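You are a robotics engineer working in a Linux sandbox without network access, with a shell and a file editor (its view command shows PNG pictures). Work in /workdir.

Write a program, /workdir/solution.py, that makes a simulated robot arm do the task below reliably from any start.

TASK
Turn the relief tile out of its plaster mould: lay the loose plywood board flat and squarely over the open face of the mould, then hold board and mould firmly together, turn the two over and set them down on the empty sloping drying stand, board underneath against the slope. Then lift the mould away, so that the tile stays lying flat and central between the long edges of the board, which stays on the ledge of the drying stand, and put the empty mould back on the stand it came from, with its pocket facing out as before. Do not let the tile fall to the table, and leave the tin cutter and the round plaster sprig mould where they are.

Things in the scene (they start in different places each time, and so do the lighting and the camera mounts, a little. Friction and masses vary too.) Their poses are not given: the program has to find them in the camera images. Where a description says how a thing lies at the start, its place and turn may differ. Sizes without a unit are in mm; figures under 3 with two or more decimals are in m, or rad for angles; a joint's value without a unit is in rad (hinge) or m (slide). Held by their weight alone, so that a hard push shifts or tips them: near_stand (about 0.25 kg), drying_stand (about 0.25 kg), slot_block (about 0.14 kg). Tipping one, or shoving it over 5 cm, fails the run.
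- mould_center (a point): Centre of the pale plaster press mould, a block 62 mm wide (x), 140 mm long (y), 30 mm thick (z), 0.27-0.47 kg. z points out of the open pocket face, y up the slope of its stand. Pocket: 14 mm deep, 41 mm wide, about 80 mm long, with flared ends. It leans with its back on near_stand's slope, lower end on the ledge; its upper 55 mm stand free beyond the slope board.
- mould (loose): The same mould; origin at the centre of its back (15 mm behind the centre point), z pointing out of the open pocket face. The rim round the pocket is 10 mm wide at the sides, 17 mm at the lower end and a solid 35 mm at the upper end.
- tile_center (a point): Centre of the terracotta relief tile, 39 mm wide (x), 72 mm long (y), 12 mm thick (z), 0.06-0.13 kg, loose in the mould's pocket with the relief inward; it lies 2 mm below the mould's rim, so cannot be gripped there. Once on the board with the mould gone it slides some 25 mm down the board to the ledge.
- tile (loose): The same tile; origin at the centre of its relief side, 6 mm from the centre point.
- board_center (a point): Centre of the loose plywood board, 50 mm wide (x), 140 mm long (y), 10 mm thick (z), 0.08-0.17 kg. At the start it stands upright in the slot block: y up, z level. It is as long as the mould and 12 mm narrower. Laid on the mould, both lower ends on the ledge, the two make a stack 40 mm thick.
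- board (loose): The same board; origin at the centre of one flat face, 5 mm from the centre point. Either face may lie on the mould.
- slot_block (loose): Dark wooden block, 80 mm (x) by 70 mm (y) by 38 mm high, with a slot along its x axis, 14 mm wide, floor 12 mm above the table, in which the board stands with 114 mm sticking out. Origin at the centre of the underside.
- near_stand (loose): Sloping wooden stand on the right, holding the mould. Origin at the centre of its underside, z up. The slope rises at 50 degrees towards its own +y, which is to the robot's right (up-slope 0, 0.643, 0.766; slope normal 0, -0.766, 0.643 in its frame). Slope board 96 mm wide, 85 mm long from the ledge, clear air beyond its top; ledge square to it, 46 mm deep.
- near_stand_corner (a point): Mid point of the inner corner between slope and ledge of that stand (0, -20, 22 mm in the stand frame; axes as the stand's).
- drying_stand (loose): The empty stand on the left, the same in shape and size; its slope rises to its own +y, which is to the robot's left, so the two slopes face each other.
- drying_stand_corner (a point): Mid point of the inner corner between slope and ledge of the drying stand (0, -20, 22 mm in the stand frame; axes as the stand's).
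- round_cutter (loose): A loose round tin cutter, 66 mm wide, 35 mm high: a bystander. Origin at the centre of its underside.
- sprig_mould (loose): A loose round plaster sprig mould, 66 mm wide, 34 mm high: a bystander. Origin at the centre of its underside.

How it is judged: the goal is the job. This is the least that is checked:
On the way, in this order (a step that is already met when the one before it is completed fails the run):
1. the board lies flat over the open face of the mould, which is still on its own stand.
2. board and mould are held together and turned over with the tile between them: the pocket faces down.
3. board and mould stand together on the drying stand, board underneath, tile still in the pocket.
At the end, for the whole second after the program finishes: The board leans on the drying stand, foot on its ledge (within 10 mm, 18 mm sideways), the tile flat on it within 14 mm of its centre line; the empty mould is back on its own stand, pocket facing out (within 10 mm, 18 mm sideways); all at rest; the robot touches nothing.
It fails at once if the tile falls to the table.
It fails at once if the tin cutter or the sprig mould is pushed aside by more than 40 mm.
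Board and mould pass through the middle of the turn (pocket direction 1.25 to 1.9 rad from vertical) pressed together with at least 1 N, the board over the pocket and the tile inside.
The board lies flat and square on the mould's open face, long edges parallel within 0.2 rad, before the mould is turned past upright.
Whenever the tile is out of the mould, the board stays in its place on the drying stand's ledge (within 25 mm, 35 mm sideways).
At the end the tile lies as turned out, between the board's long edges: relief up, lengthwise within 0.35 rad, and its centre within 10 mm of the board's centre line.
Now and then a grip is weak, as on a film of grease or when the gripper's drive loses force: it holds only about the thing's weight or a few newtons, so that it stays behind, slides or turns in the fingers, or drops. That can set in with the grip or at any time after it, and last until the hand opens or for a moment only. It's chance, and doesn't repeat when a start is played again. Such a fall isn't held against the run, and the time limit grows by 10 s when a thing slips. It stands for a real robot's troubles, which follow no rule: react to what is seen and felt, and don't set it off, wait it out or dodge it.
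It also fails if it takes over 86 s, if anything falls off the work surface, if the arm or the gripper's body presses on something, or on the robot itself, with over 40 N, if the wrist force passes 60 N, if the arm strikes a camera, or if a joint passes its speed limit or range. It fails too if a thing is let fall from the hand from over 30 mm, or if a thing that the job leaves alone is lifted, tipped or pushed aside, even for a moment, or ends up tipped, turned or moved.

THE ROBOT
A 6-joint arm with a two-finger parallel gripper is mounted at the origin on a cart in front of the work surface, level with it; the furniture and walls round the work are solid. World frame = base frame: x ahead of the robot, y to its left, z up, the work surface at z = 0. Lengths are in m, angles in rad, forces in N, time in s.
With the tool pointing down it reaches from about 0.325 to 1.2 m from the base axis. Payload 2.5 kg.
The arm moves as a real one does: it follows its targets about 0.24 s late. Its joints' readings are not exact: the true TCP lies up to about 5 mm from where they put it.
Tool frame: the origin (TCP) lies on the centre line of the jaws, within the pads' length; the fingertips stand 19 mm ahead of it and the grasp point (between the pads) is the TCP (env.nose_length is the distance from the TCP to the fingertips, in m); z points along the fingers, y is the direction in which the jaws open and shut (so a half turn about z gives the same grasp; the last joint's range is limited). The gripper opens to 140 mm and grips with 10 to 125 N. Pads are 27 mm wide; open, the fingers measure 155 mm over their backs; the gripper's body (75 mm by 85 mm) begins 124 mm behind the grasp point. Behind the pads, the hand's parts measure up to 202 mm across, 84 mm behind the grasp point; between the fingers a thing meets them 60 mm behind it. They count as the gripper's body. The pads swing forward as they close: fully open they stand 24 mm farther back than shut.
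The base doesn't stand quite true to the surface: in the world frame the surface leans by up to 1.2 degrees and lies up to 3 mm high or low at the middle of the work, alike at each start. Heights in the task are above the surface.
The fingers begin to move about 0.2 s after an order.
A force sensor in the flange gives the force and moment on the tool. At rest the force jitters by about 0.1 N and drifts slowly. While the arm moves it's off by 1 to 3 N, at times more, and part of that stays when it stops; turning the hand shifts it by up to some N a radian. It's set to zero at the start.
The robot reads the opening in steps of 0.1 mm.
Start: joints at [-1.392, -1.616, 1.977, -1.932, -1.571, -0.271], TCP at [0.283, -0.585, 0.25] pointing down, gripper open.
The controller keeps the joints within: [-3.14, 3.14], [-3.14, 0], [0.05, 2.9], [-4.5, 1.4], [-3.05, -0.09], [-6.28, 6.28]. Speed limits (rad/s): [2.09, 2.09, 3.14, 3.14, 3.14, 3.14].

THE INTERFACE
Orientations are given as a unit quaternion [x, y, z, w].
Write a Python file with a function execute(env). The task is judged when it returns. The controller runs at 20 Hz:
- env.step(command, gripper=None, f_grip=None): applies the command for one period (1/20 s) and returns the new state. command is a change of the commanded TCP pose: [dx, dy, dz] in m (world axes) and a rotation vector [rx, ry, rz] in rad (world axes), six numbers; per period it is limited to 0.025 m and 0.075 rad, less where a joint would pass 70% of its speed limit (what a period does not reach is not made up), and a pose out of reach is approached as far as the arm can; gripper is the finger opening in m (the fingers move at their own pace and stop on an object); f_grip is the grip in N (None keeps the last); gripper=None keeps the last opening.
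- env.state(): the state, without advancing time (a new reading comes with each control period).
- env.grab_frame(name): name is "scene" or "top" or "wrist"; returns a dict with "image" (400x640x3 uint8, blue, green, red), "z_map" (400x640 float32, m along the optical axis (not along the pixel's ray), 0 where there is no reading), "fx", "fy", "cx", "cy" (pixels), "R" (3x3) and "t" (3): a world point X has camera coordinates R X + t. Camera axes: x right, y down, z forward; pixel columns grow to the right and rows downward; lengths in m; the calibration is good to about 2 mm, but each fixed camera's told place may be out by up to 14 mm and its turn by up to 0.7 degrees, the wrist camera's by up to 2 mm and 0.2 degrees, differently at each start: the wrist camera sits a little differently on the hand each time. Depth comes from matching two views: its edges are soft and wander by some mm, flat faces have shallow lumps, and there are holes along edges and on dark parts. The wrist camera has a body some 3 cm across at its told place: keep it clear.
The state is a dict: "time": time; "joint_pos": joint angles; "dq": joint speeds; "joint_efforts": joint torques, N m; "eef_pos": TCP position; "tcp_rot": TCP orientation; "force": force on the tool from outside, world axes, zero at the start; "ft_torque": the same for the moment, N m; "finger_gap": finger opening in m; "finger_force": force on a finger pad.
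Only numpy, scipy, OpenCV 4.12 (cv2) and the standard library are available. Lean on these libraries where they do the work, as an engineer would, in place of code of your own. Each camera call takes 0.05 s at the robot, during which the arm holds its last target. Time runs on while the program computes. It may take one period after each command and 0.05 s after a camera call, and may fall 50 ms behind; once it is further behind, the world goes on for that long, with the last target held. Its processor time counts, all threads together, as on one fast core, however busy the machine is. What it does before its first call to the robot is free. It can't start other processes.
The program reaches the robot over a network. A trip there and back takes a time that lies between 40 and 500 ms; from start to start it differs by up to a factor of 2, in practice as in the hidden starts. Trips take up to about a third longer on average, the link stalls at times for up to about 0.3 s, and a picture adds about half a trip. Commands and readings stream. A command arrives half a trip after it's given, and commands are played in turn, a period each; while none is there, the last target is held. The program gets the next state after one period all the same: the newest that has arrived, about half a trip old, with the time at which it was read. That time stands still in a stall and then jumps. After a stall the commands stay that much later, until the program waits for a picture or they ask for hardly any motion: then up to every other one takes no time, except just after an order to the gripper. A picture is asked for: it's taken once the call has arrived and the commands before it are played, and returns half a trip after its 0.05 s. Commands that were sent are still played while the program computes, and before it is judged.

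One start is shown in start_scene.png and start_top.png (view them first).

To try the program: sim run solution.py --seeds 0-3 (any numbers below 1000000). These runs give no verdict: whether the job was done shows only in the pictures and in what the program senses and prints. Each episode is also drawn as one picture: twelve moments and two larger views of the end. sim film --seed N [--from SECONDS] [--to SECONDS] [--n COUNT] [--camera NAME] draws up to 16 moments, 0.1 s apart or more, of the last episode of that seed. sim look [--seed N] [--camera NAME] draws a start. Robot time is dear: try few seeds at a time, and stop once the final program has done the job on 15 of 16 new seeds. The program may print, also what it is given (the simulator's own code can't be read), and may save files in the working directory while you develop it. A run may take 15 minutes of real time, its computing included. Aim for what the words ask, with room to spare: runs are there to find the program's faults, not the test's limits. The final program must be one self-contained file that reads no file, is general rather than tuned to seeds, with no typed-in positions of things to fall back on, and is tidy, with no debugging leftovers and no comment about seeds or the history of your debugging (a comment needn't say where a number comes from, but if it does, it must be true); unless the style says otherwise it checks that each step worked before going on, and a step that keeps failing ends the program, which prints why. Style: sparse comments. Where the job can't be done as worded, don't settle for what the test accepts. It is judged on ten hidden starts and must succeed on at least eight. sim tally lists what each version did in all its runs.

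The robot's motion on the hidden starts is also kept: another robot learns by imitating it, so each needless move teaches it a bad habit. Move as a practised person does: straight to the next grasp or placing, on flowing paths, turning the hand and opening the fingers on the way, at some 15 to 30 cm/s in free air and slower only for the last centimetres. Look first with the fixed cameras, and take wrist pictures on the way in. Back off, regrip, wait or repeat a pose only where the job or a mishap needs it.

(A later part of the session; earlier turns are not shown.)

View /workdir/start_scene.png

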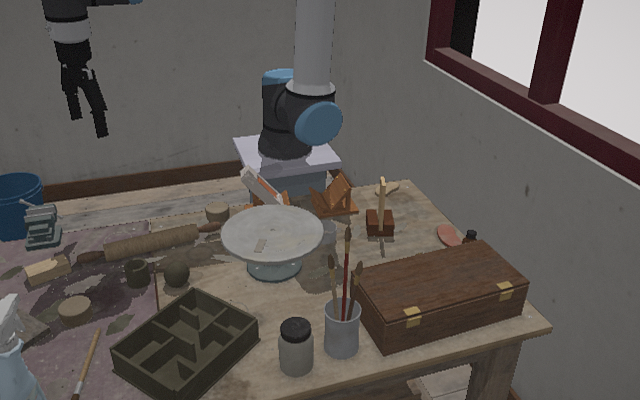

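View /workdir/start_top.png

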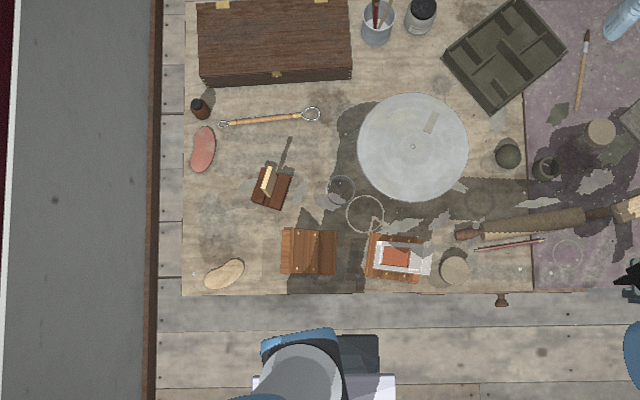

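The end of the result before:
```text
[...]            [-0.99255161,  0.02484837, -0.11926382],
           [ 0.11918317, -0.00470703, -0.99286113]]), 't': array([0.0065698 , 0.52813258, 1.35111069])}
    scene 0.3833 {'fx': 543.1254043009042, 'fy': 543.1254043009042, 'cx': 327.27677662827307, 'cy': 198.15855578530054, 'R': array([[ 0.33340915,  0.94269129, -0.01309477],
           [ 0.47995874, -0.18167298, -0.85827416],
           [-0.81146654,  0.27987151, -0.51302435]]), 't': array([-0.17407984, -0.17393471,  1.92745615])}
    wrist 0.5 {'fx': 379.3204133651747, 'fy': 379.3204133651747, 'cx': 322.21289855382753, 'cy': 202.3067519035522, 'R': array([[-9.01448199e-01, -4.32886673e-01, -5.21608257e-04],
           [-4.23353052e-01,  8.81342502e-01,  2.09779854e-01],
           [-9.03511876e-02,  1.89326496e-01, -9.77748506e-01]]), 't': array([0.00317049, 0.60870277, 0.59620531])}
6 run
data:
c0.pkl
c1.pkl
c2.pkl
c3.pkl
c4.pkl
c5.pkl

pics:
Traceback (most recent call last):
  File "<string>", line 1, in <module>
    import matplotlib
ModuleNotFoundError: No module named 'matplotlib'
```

```bash
cd /workdir; ls pics pics/*; cat > v.py <<'E'
import pickle,cv2,numpy as np
def cloud(f):
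    z=f['z_map'];v,u=np.mgrid[:400,:640]
    P=np.stack([(u-f['cx'])/f['fx']*z,(v-f['cy'])/f['fy']*z,z],-1)
    return (P-f['t'])@f['R']
rows=[]
for k in range(6):
    d=pickle.load(open(f'data/c{k}.pkl','rb'));f=d['top']
    W=cloud(f);h=cv2.applyColorMap(np.clip((W[...,2]+.02)/.18*255,0,255).astype('u1'),cv2.COLORMAP_TURBO);h[f['z_map']==0]=0
    c=lambda a:cv2.resize(a[130:310,200:500],None,fx=2.5,fy=2.5,interpolation=cv2.INTER_CUBIC)
    rows.append(np.hstack([c(f['image']),c(h)]))
cv2.imwrite('a.png',np.vstack(rows[:3]));cv2.imwrite('b.png',np.vstack(rows[3:]))
cv2.imwrite('w.png',d['wrist']['image'])
from scipy.spatial.transform import Rotation as Ro
s=d['s'];Rt=Ro.from_quat(s['tcp_rot']).as_matrix();f=d['wrist']
print(Rt, Rt.T@(-f['R'].T@f['t']-s['eef_pos']), Rt.T@f['R'].T)
for n in ['top','scene']: print(-d[n]['R'].T@d[n]['t'])
E
python3 v.py
```

View /workdir/a.png

View /workdir/b.png

View /workdir/w.png

```text
pics:
[[ 4.34785657e-01 -9.00533971e-01 -1.22783741e-06]
 [-9.00533970e-01 -4.34785657e-01  1.26607780e-05]
 [-1.19353068e-05 -4.39901537e-06 -1.00000000e+00]] [ 0.07022159 -0.00141882 -0.20504163] [[-2.10744376e-03 -9.77749247e-01 -2.09766464e-01]
 [ 9.99997646e-01 -1.95205604e-03 -9.47803932e-04]
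 [ 5.17238687e-04 -2.09767968e-01  9.77751058e-01]]
[3.86870695e-01 1.06390189e-03 1.37242113e+00]
[ 1.70505158 -0.4116348   0.86314607]
ls: cannot access 'pics/*': No such file or directory
```

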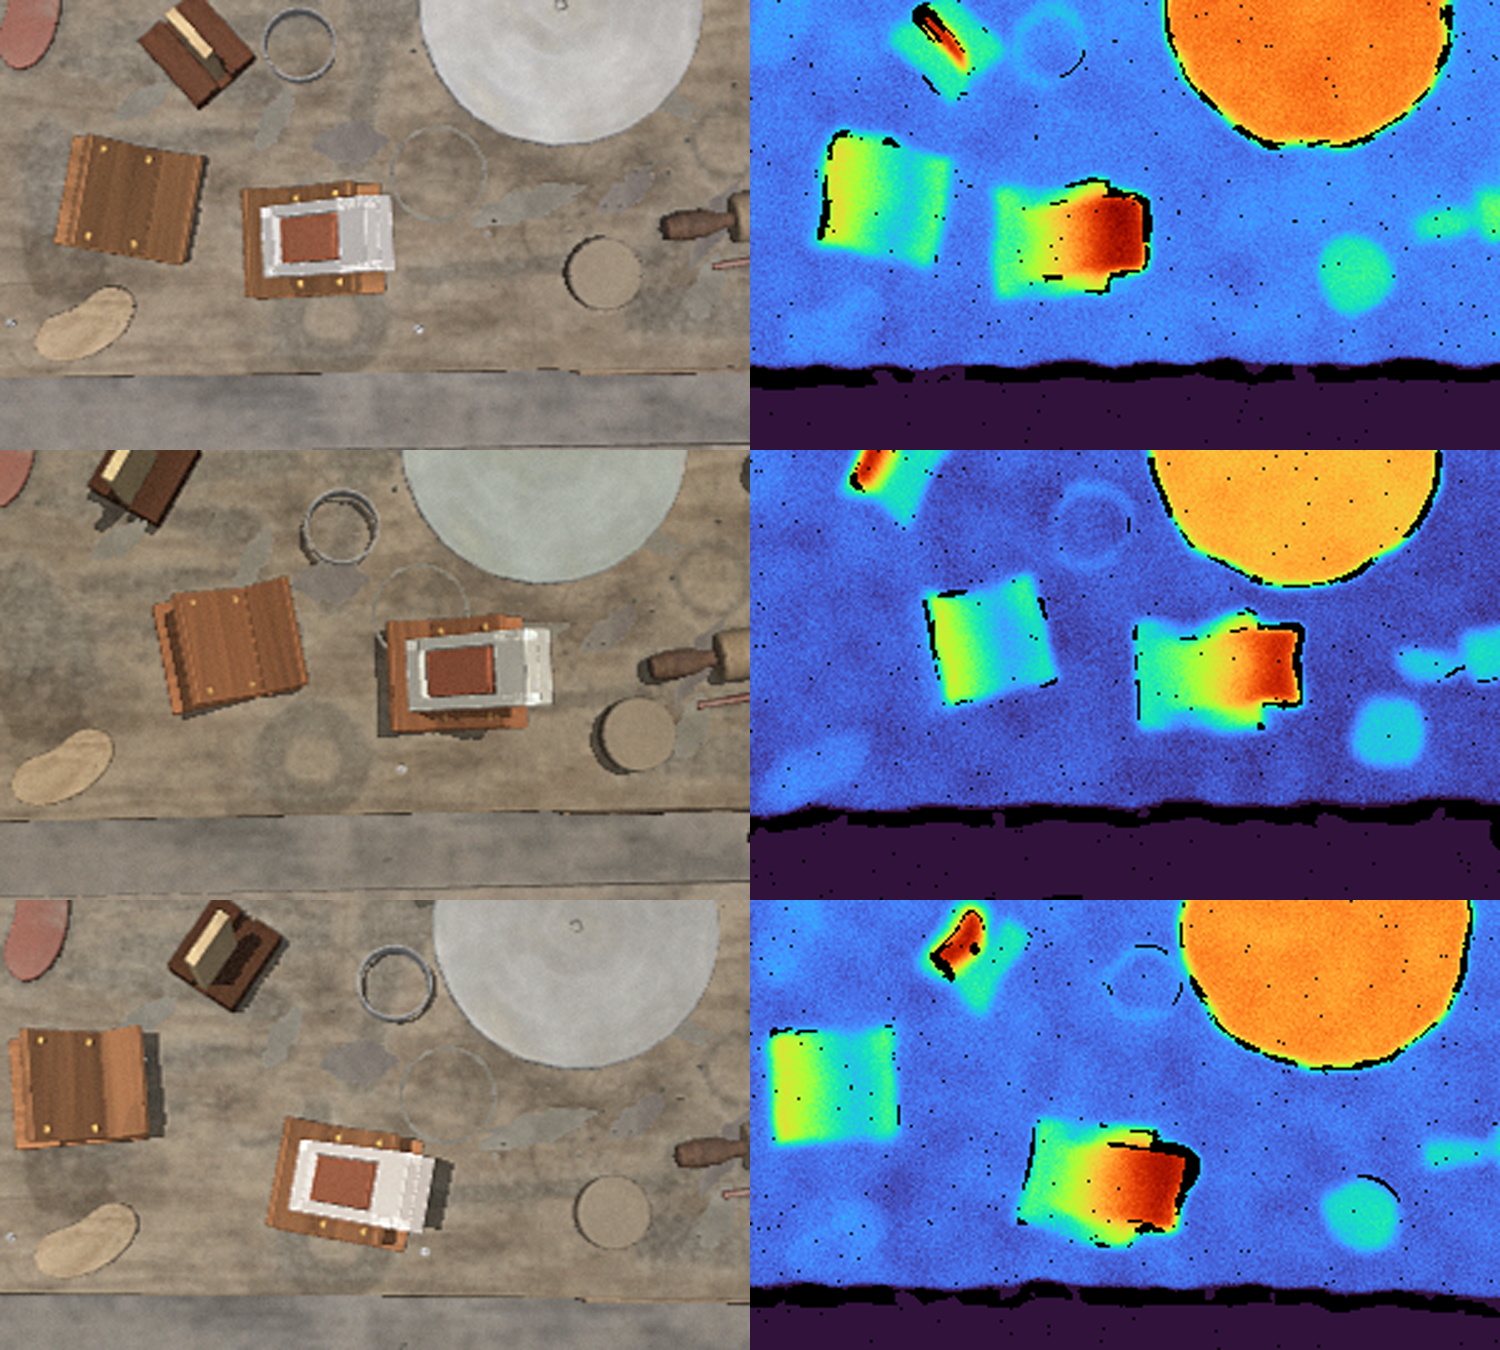

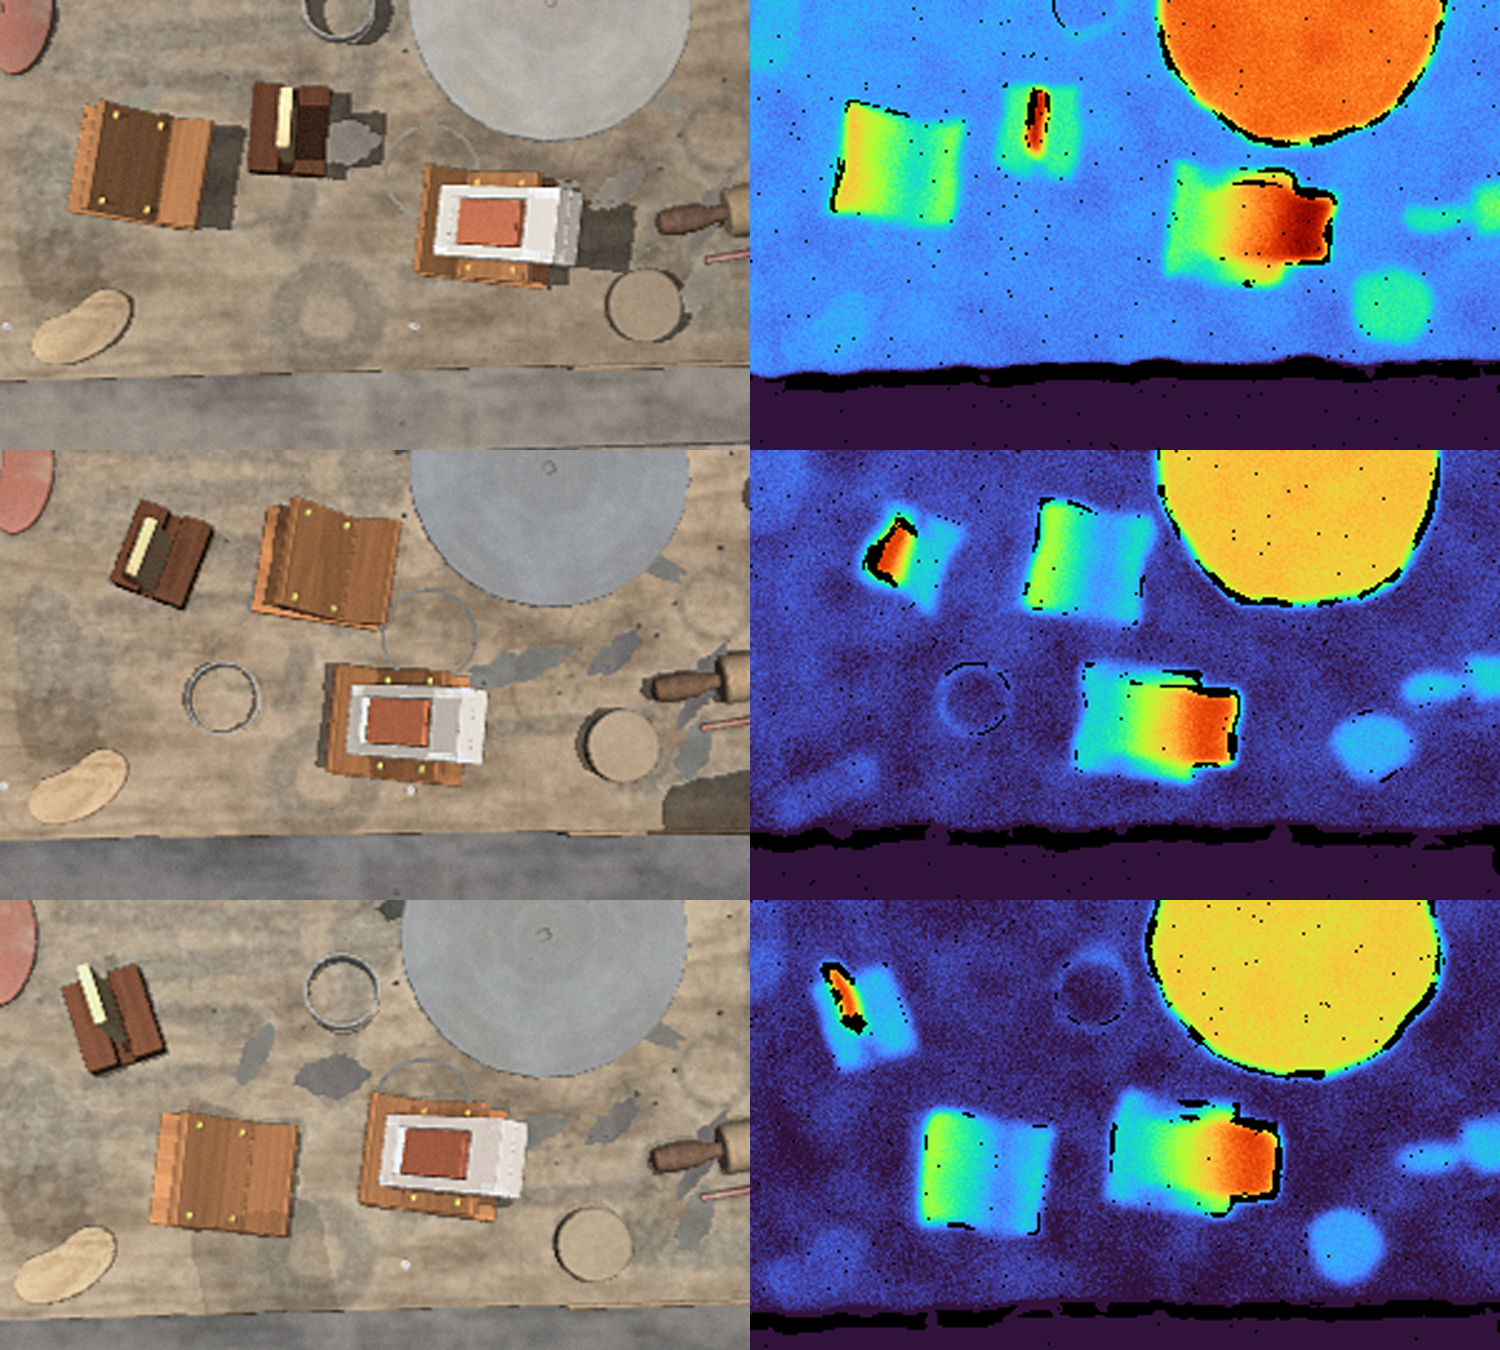

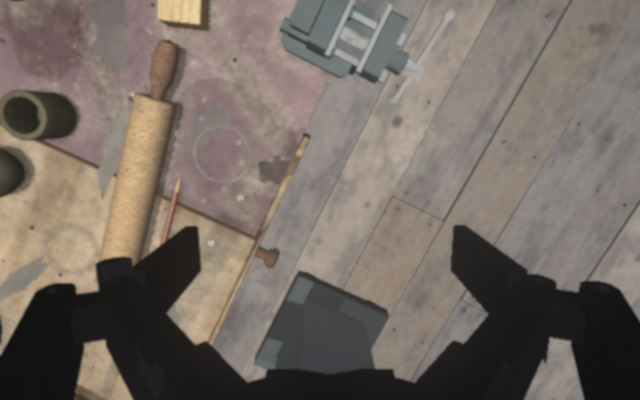

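```bash
cd /workdir; cat > v2.py <<'E'
import pickle,cv2,numpy as np
from scipy.spatial.transform import Rotation as Ro
np.set_printoptions(precision=4,suppress=True)
def cloud(f):
    z=f['z_map'];v,u=np.mgrid[:400,:640]
    P=np.stack([(u-f['cx'])/f['fx']*z,(v-f['cy'])/f['fy']*z,z],-1)
    return (P-f['t'])@f['R']
d=pickle.load(open('data/c0.pkl','rb'))
for nm,D,A in [('10e',[.1807,0,0,.17415,.11985,.11655],[0,-.6127,-.57155,0,0,0]),('10',[.1273,0,0,.163941,.1157,.0922],[0,-.612,-.5723,0,0,0]),('men',[.181,0,0,.174,.12,.1],[0,-.613,-.571,0,0,0])]:
  T=np.diag([-1.,-1,1,1]);al=[np.pi/2,0,0,np.pi/2,-np.pi/2,0]
  for q,dd,a,l in zip(d['s']['joint_pos'],D,A,al):
    c,s,ca,sa=np.cos(q),np.sin(q),np.cos(l),np.sin(l)
    T=T@np.array([[c,-s*ca,s*sa,a*c],[s,c*ca,-c*sa,a*s],[0,sa,ca,dd],[0,0,0,1]])
  print(nm,T,d['s']['eef_pos'])
P=np.vstack([cloud(d[n])[d[n]['z_map']>0] for n in['top','scene']]);C=np.vstack([d[n]['image'][d[n]['z_map']>0] for n in['top','scene']])
im=np.zeros((700,1500,3),'u1')
m=(P[:,2]>-.05)&(P[:,2]<.8)
o=np.argsort(P[:,2]);o=o[m[o]]
u=((.8-P[o,1])*500).astype(int);v=((1.2-P[o,0])*500).astype(int);k=(u>=0)&(u<800)&(v>=0)&(v<700)
col=cv2.applyColorMap(np.clip(P[o,2]/.4*255,0,255).astype('u1')[:,None],cv2.COLORMAP_TURBO)[:,0]
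im[v[k],u[k]]=col[k]
m=(P[:,0]>0)&(P[:,0]<.9);u=((.8-P[m,1])*500).astype(int)+800;v=((1.1-P[m,2])*500).astype(int);k=(u>=800)&(u<1500)&(v>=0)&(v<700)
im[v[k],u[k]]=np.clip(C[m][k]*1.5+40,0,255)
for i in range(0,1500,50): im[:,i]//=2;im[:,i]+=60
for i in range(0,700,50): im[i]//=2;im[i]+=60
cv2.imwrite('a.png',im)
E
python3 v2.py
```

View /workdir/a.png

```text
10e [[-0.9005 -0.4348  0.      0.2828]
 [-0.4348  0.9005  0.     -0.5857]
 [-0.     -0.     -1.      0.4743]
 [ 0.      0.      0.      1.    ]] [ 0.2826 -0.5854  0.2502]
10 [[-0.9005 -0.4348  0.      0.2722]
 [-0.4348  0.9005  0.     -0.5842]
 [-0.     -0.     -1.      0.4443]
 [ 0.      0.      0.      1.    ]] [ 0.2826 -0.5854  0.2502]
men [[-0.9005 -0.4348  0.      0.2826]
 [-0.4348  0.9005  0.     -0.5854]
 [-0.     -0.     -1.      0.4916]
 [ 0.      0.      0.      1.    ]] [ 0.2826 -0.5854  0.2502]
```

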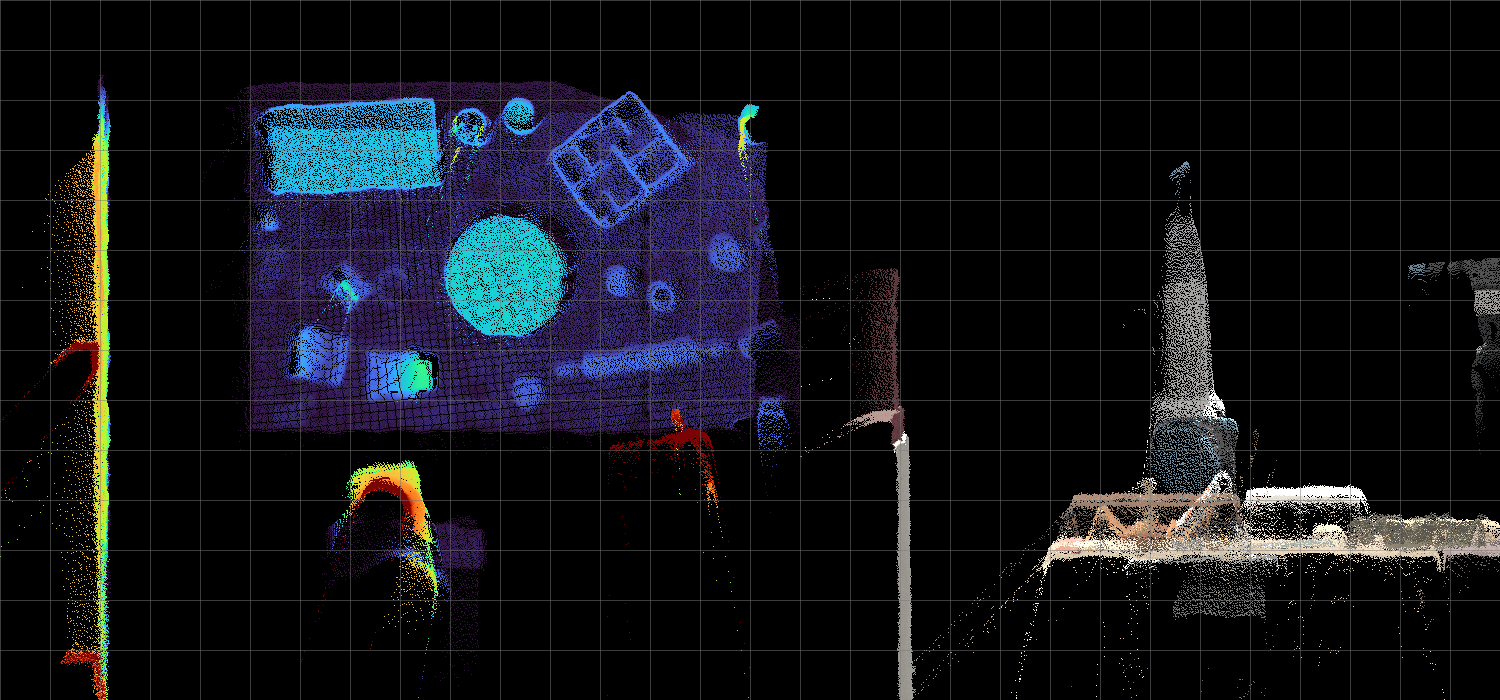

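```bash
cd /workdir; cat > cap2.py <<'E'
import numpy as np, pickle
from scipy.spatial.transform import Rotation as Ro
def execute(env):
    s=env.state(); p=s['eef_pos'].copy(); R=Ro.from_quat(s['tcp_rot']); out=[]; log=[]
    def tool(z,x):
        z=np.array(z,float);z/=np.linalg.norm(z);x=np.array(x,float);x-=z*(x@z);x/=np.linalg.norm(x)
        return Ro.from_matrix(np.column_stack([x,np.cross(z,x),z]))
    def go(p1,R1,g=None):
        nonlocal p,R
        d=np.array(p1)-p;w=(R1*R.inv()).as_rotvec();n=int(max(np.linalg.norm(d)/.25,np.linalg.norm(w)/.8,.6)*20*1.3)
        t=np.linspace(0,1,n+1);S=np.diff(t*t*(3-2*t))
        for k in S:
            p=p+d*k; st=env.step(np.r_[d*k,w*k],g); log.append((p.copy(),st))
        R=R1
        out.append(env.grab_frame('wrist'))
        for i in range(12): log.append((p.copy(),env.step(np.zeros(6))))
        out.append(env.grab_frame('wrist')); st=env.state()
        print(st['time'],st['eef_pos']-p,(Ro.from_quat(st['tcp_rot'])*R.inv()).as_rotvec(),st['joint_pos'].round(2),st['force'].round(2),st['finger_gap'])
    go([.45,.05,.25],tool([0,0,-1],[1,0,0]))
    go([.44,-.08,.19],tool([0,.643,-.766],[0,-1,0]),.09)
    go([.48,.24,.17],tool([0,-.643,-.766],[1,0,0]),.04)
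    go([.56,.17,.19],tool([-.64,0,-.766],[1,0,0]),.14)
    go([.61,.10,.21],tool([0,0,-1],[.6,-.8,0]),.09)
    pickle.dump((out,log),open('/workdir/data/w0.pkl','wb'))
E
sim run cap2.py --seeds 0; cat > v3.py <<'E'
import pickle,cv2,numpy as np
o,log=pickle.load(open('data/w0.pkl','rb'))
rows=[]
for a,f in zip(o[::2],o[1::2]):
    h=cv2.applyColorMap(np.clip((f['z_map']-.1)/.45*255,0,255).astype('u1'),cv2.COLORMAP_TURBO);h[f['z_map']==0]=0
    rows.append(np.hstack([a['image'],f['image'],h]));print(f['z_map'][f['z_map']>0].min(),-a['R'].T@a['t']+f['R'].T@f['t'])
cv2.imwrite('a.png',np.vstack(rows))
E
python3 v3.py
```

View /workdir/a.png

```text
seed 0: ran (18.47 s)
  peaks (forces smoothed over 0.04 s; joint_speed as a share of its limit): {'wrist_N': 0.87, 'joint_speed': 0.34}
  printed:
    4.275 [ 5.69115371e-06 -2.23061467e-05  7.27071777e-06] [-8.70698392e-06 -5.03426964e-06 -3.77339943e-05] [-0.28 -2.    2.26 -1.83 -1.57 -0.28] [-8.07 -3.26 -0.01] 0.14001
    7.85 [ 5.28915890e-06 -6.96710194e-07  8.35289210e-06] [-4.46959987e-05 -1.81345161e-05  6.70505314e-05] [-0.93 -1.74  2.22 -1.46 -1.18  0.52] [ 3.55 -1.86  4.06] 0.08996
    11.975 [ 5.60131914e-06 -1.00238686e-05  1.44330206e-05] [ 3.91902211e-05 -2.73514834e-05 -4.95220908e-05] [ 0.5  -1.48  2.07 -1.77 -2.17  0.62] [-7.77 -5.11 -3.08] 0.04004
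    14.425 [-9.29119332e-06  6.23436838e-06 -2.87678868e-06] [-9.33894568e-05 -7.06777234e-05  3.63840162e-05] [-0.01 -1.29  1.73 -1.31 -1.57 -0.  ] [-7.55 -2.49  4.05] 0.14001
    17.15 [-1.94484311e-06 -2.37162095e-07  1.05641547e-05] [1.75516761e-05 5.22253511e-05 7.77439759e-05] [-0.12 -1.64  2.08 -2.01 -1.57  0.8 ] [-2.08  0.45 -0.32] 0.08996
seed 0 drawn, picture: /workdir/pics/film_7_0.png
1 run
0.073800154 [-2.64592684e-03 -1.23904749e-02  2.98322437e-05]
0.07350378 [0.00595609 0.00531149 0.00428973]
0.07396805 [ 0.00348087 -0.01198707  0.00294938]
0.07380168 [-0.01177186  0.01465461  0.00640907]
0.07367117 [ 0.00725752  0.00281782 -0.00382857]
```

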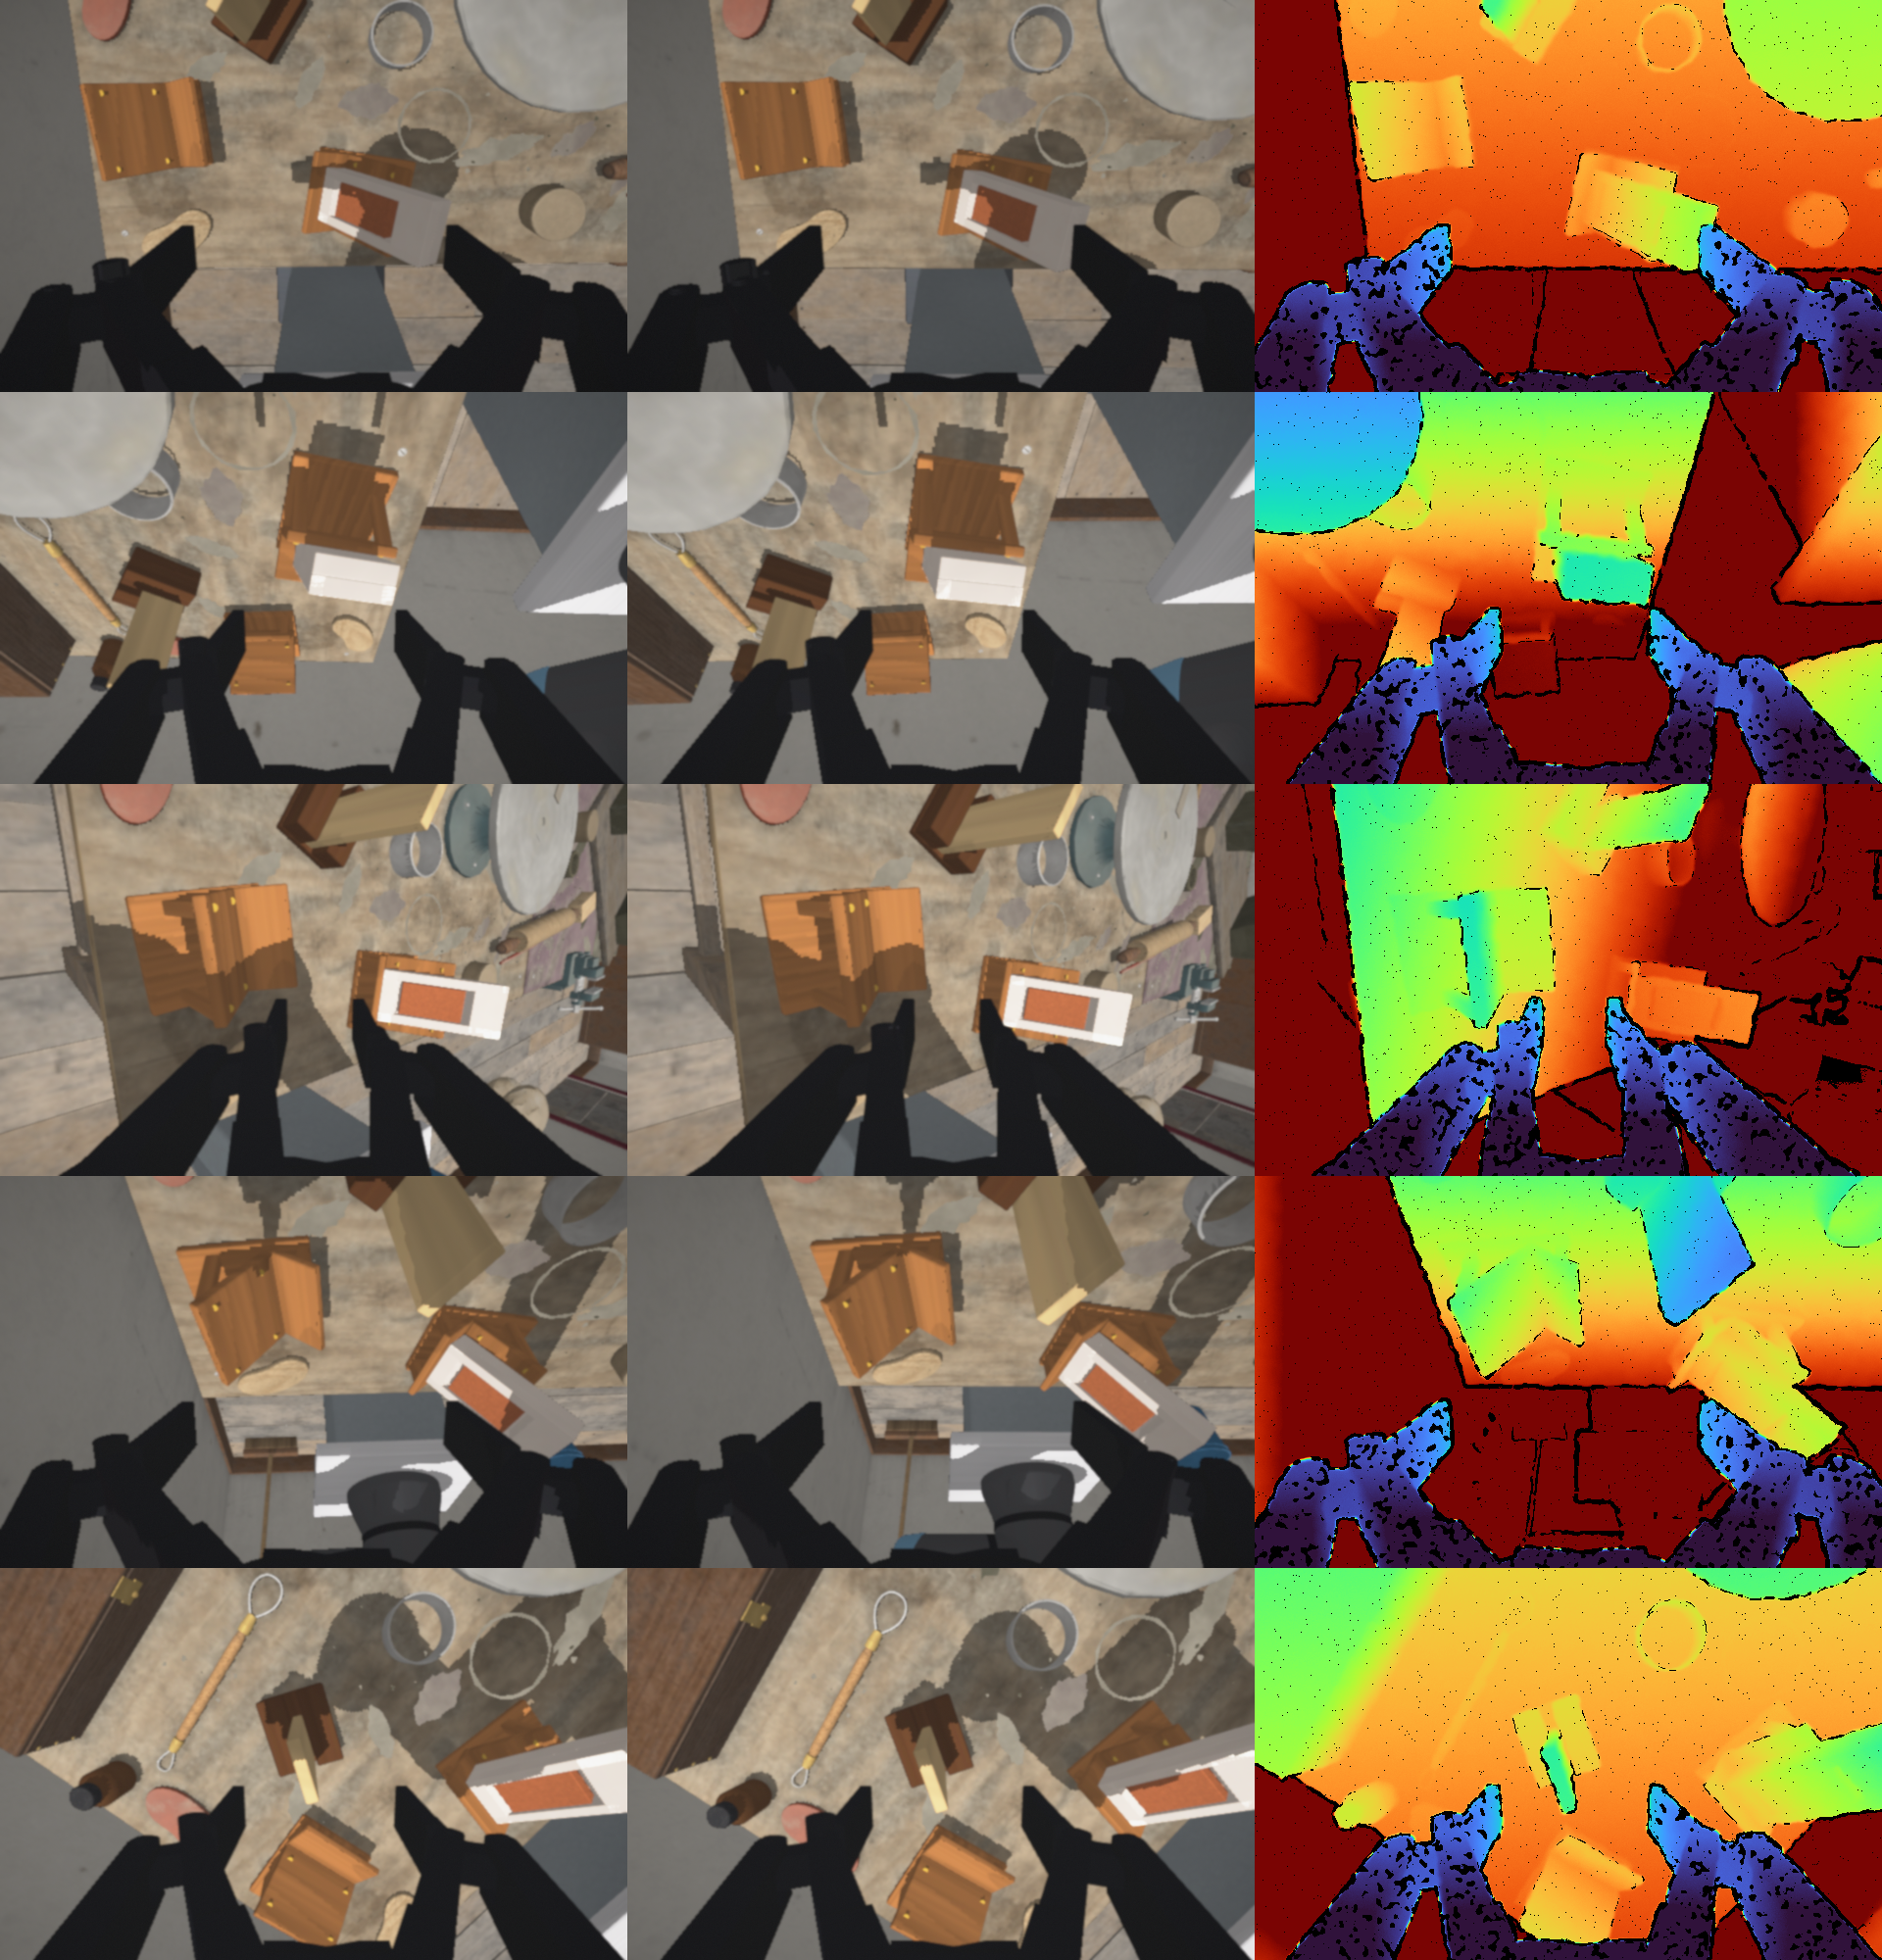

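```bash
cd /workdir; cat > v4.py <<'E'
import pickle,cv2,numpy as np
from scipy.optimize import least_squares
from scipy.spatial.transform import Rotation as Ro
np.set_printoptions(precision=4,suppress=True,linewidth=150)
o,log=pickle.load(open('data/w0.pkl','rb'))
def cloud(f):
    z=f['z_map'];v,u=np.mgrid[:400,:640]
    P=np.stack([(u-f['cx'])/f['fx']*z,(v-f['cy'])/f['fy']*z,z],-1)
    return ((P-f['t'])@f['R'])[z>0],f['image'][z>0]
S=Ro.from_euler('x',50,degrees=True).as_matrix()
def sdf(P,lo,hi):
    q=np.maximum(lo-P,P-hi);return np.linalg.norm(np.maximum(q,0),axis=1)+np.minimum(q.max(1),0)
st=[([-.048,-.008,-.008],[.048,.085,0]),([-.048,-.008,0],[.048,0,.046])]
def loc(x,P): return (P-x[:3])@Ro.from_euler('z',x[3]).as_matrix()@S
def fit(P,x,bx):
    r=lambda x,P:np.min([sdf(loc(x,P),np.array(a),np.array(b)) for a,b in bx],0)
    for th in(.03,.015,.008,.004):
        Q=P[(r(x,P)<th)&(P[:,2]>.015)];x=least_squares(r,x,args=(Q,),loss='cauchy',f_scale=th/4).x
    return x,len(Q),r(x,Q).std()
ims=[]
for i,f in enumerate(o):
    P,C=cloud(f)
    m=(abs(P[:,2])<.012)&(P[:,0]>.36)&(P[:,0]<.7)&(abs(P[:,1])<.28);A=np.c_[P[m,0]-.5,P[m,1],np.ones(m.sum())];c=np.linalg.lstsq(A,P[m,2])[0]
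    print(i,'table',c,(A@c-P[m,2]).std())
    row=[]
    for x0,bx in(([.52,.2,.022,0],st),([.44,0.01,.022,np.pi-.2],st+[([-.031,0,0],[.031,.14,.03])])):
        k=np.linalg.norm(P-x0[:3],axis=1)<.17
        try:x,n,sd=fit(P[k][::3],np.array(x0),bx)
        except Exception as e: x=np.array(x0);n=sd=0
        print('   ',x,n,sd)
        L=loc(x,P[k]);m=(abs(L[:,0])<.06);L=L[m];c=C[k][m]
        im=np.zeros((400,920,3),'u1')
        W=L@S.T
        u=(W[:,1]*2000+180).astype(int);v=(320-W[:,2]*2000).astype(int);g=(u>=0)&(u<460)&(v>=0)&(v<400);im[v[g],u[g]]=(255,255,255)
        u=(L[:,1]*2000+560).astype(int);v=(200-L[:,0]*3000).astype(int);g=(u>=460)&(u<920)&(v>=0)&(v<400)&(W[:,2]>-.016);im[v[g],u[g]]=c[g]
        im[::20,:460,1]=90;im[:,:460:20,1]=90
        row.append(im)
    if i%2: ims.append(np.hstack(row))
cv2.imwrite('a.png',np.vstack(ims))
for p,s in log[:70:3]: print(s['time'],p,s['eef_pos'],s['force'])
E
python3 v4.py
```

View /workdir/a.png

```text
0 table [ 0.0105  0.0028 -0.0025] 0.002350256432050055
    [ 0.5103  0.2017  0.0239 -0.0817] 3354 0.0017806142397396446
    [0.4283 0.0109 0.0179 2.97  ] 3721 0.0015816362598963134
1 table [ 0.0108  0.0026 -0.0024] 0.0023045432716507293
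    [ 0.5083  0.1999  0.0224 -0.0782] 3268 0.00189285968096384
    [0.4286 0.0109 0.018  2.9622] 3658 0.0017368369984807467
2 table [-0.0012  0.0051  0.0001] 0.0035907429302898183
    [0.5163 0.2004 0.0259 0.0682] 1050 0.001224906552376242
    [0.4292 0.0139 0.019  2.9498] 2321 0.0009257467408651279
3 table [-0.0027  0.0073  0.0002] 0.003586956930938203
    [0.518  0.1962 0.0208 0.072 ] 1105 0.0013332185202831642
    [0.4294 0.0139 0.019  2.9542] 2378 0.0009664836620702547
4 table [0.013  0.0063 0.0002] 0.0035259222121636416
    [0.5127 0.2015 0.0213 0.0873] 3568 0.0008380295403592479
    [0.4289 0.0095 0.019  2.9805] 2800 0.0021124773988352437
5 table [0.0131 0.0066 0.0002] 0.0035676230906293337
    [0.5131 0.2016 0.0212 0.0907] 3293 0.0008543655192340571
    [0.4283 0.0089 0.0196 2.9882] 2620 0.002154119417723704
6 table [0.0048 0.0028 0.0004] 0.0030350171505929132
    [0.5122 0.2021 0.0212 0.0803] 3793 0.0008246263808211376
    [0.4281 0.01   0.0203 2.9641] 3691 0.001867667496116535
7 table [0.0046 0.0037 0.0003] 0.003008348410391237
    [0.5124 0.2021 0.021  0.0787] 3645 0.0008213245374739872
    [0.4284 0.0103 0.02   2.9604] 3828 0.0018956062934134747
8 table [ 0.0112  0.004  -0.0015] 0.0024745551586153134
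    [0.5111 0.2037 0.0198 0.078 ] 2845 0.0008988131801736789
    [0.4276 0.0117 0.0183 2.9631] 4757 0.0019051910485412206
9 table [ 0.012   0.0026 -0.0017] 0.00229721599603794
    [0.5132 0.1978 0.0248 0.0743] 2678 0.001137236183648247
    [0.4279 0.012  0.0182 2.9637] 4710 0.0019413589335854503
0.025 [ 0.2827 -0.5849  0.2502] [ 0.2826 -0.5854  0.2502] [ 0.0461 -0.036   0.0548]
0.175 [ 0.2843 -0.579   0.2502] [ 0.2827 -0.5852  0.2502] [-0.146   0.1619  0.2039]
0.2667 [ 0.2876 -0.5665  0.2502] [ 0.2829 -0.5843  0.2502] [-0.1982 -0.7535 -0.2059]
0.475 [ 0.2924 -0.5482  0.2502] [ 0.285  -0.5763  0.2502] [ 0.0072 -0.9806 -0.7221]
0.625 [ 0.2986 -0.5246  0.2502] [ 0.2881 -0.5648  0.2502] [-1.3936 -0.5163 -0.4818]
0.775 [ 0.306  -0.4964  0.2502] [ 0.2928 -0.5473  0.2503] [-2.3392 -0.3881  0.7471]
0.925 [ 0.3145 -0.4643  0.2502] [ 0.2989 -0.5245  0.2504] [-1.2705 -1.0243 -1.2318]
1.075 [ 0.3238 -0.4289  0.2502] [ 0.3064 -0.4969  0.2505] [-1.8052  0.7013  0.1002]
1.2167 [ 0.3338 -0.3909  0.2501] [ 0.3144 -0.4672  0.2506] [-0.6028  0.0223 -1.242 ]
1.3667 [ 0.3444 -0.3509  0.2501] [ 0.3237 -0.4325  0.2506] [-2.6539  1.9338 -1.162 ]
1.525 [ 0.3553 -0.3096  0.2501] [ 0.3344 -0.3929  0.2507] [-3.7822  0.3993  0.3834]
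1.675 [ 0.3663 -0.2677  0.2501] [ 0.345  -0.3534  0.2507] [-3.8102 -1.3073 -0.1241]
1.825 [ 0.3774 -0.2257  0.2501] [ 0.356  -0.3125  0.2506] [-3.965  -0.2665  0.1919]
1.975 [ 0.3882 -0.1845  0.2501] [ 0.3672 -0.2709  0.2506] [-4.5076 -1.8642  0.0279]
2.125 [ 0.3988 -0.1445  0.2501] [ 0.3783 -0.2292  0.2504] [-6.1994 -0.5168  0.092 ]
2.275 [ 0.4088 -0.1065  0.2501] [ 0.3891 -0.1882  0.2503] [-4.514  -0.3017  0.6097]
2.425 [ 0.4181 -0.0711  0.25  ] [ 0.3995 -0.1485  0.2502] [-5.9776 -1.1538 -1.1669]
2.575 [ 0.4266 -0.039   0.25  ] [ 0.4094 -0.1107  0.2501] [-7.2609 -1.9814  0.4662]
2.725 [ 0.434  -0.0108  0.25  ] [ 0.4184 -0.0755  0.2501] [-5.9779 -1.0326 -1.8453]
2.875 [0.4402 0.0128 0.25  ] [ 0.4266 -0.0434  0.2501] [-6.6188 -2.8162 -0.2213]
3.025 [0.445  0.0312 0.25  ] [ 0.4338 -0.0151  0.2501] [-7.4999 -3.7886  1.5745]
3.175 [0.4483 0.0437 0.25  ] [0.4398 0.0087 0.2501] [-8.0314 -2.7783 -0.8263]
3.325 [0.4499 0.0496 0.25  ] [0.4445 0.0273 0.2501] [-6.7978 -3.8078 -0.4832]
3.6333 [0.45 0.05 0.25] [0.4492 0.0468 0.25  ] [-8.3775 -3.509  -1.1801]
```

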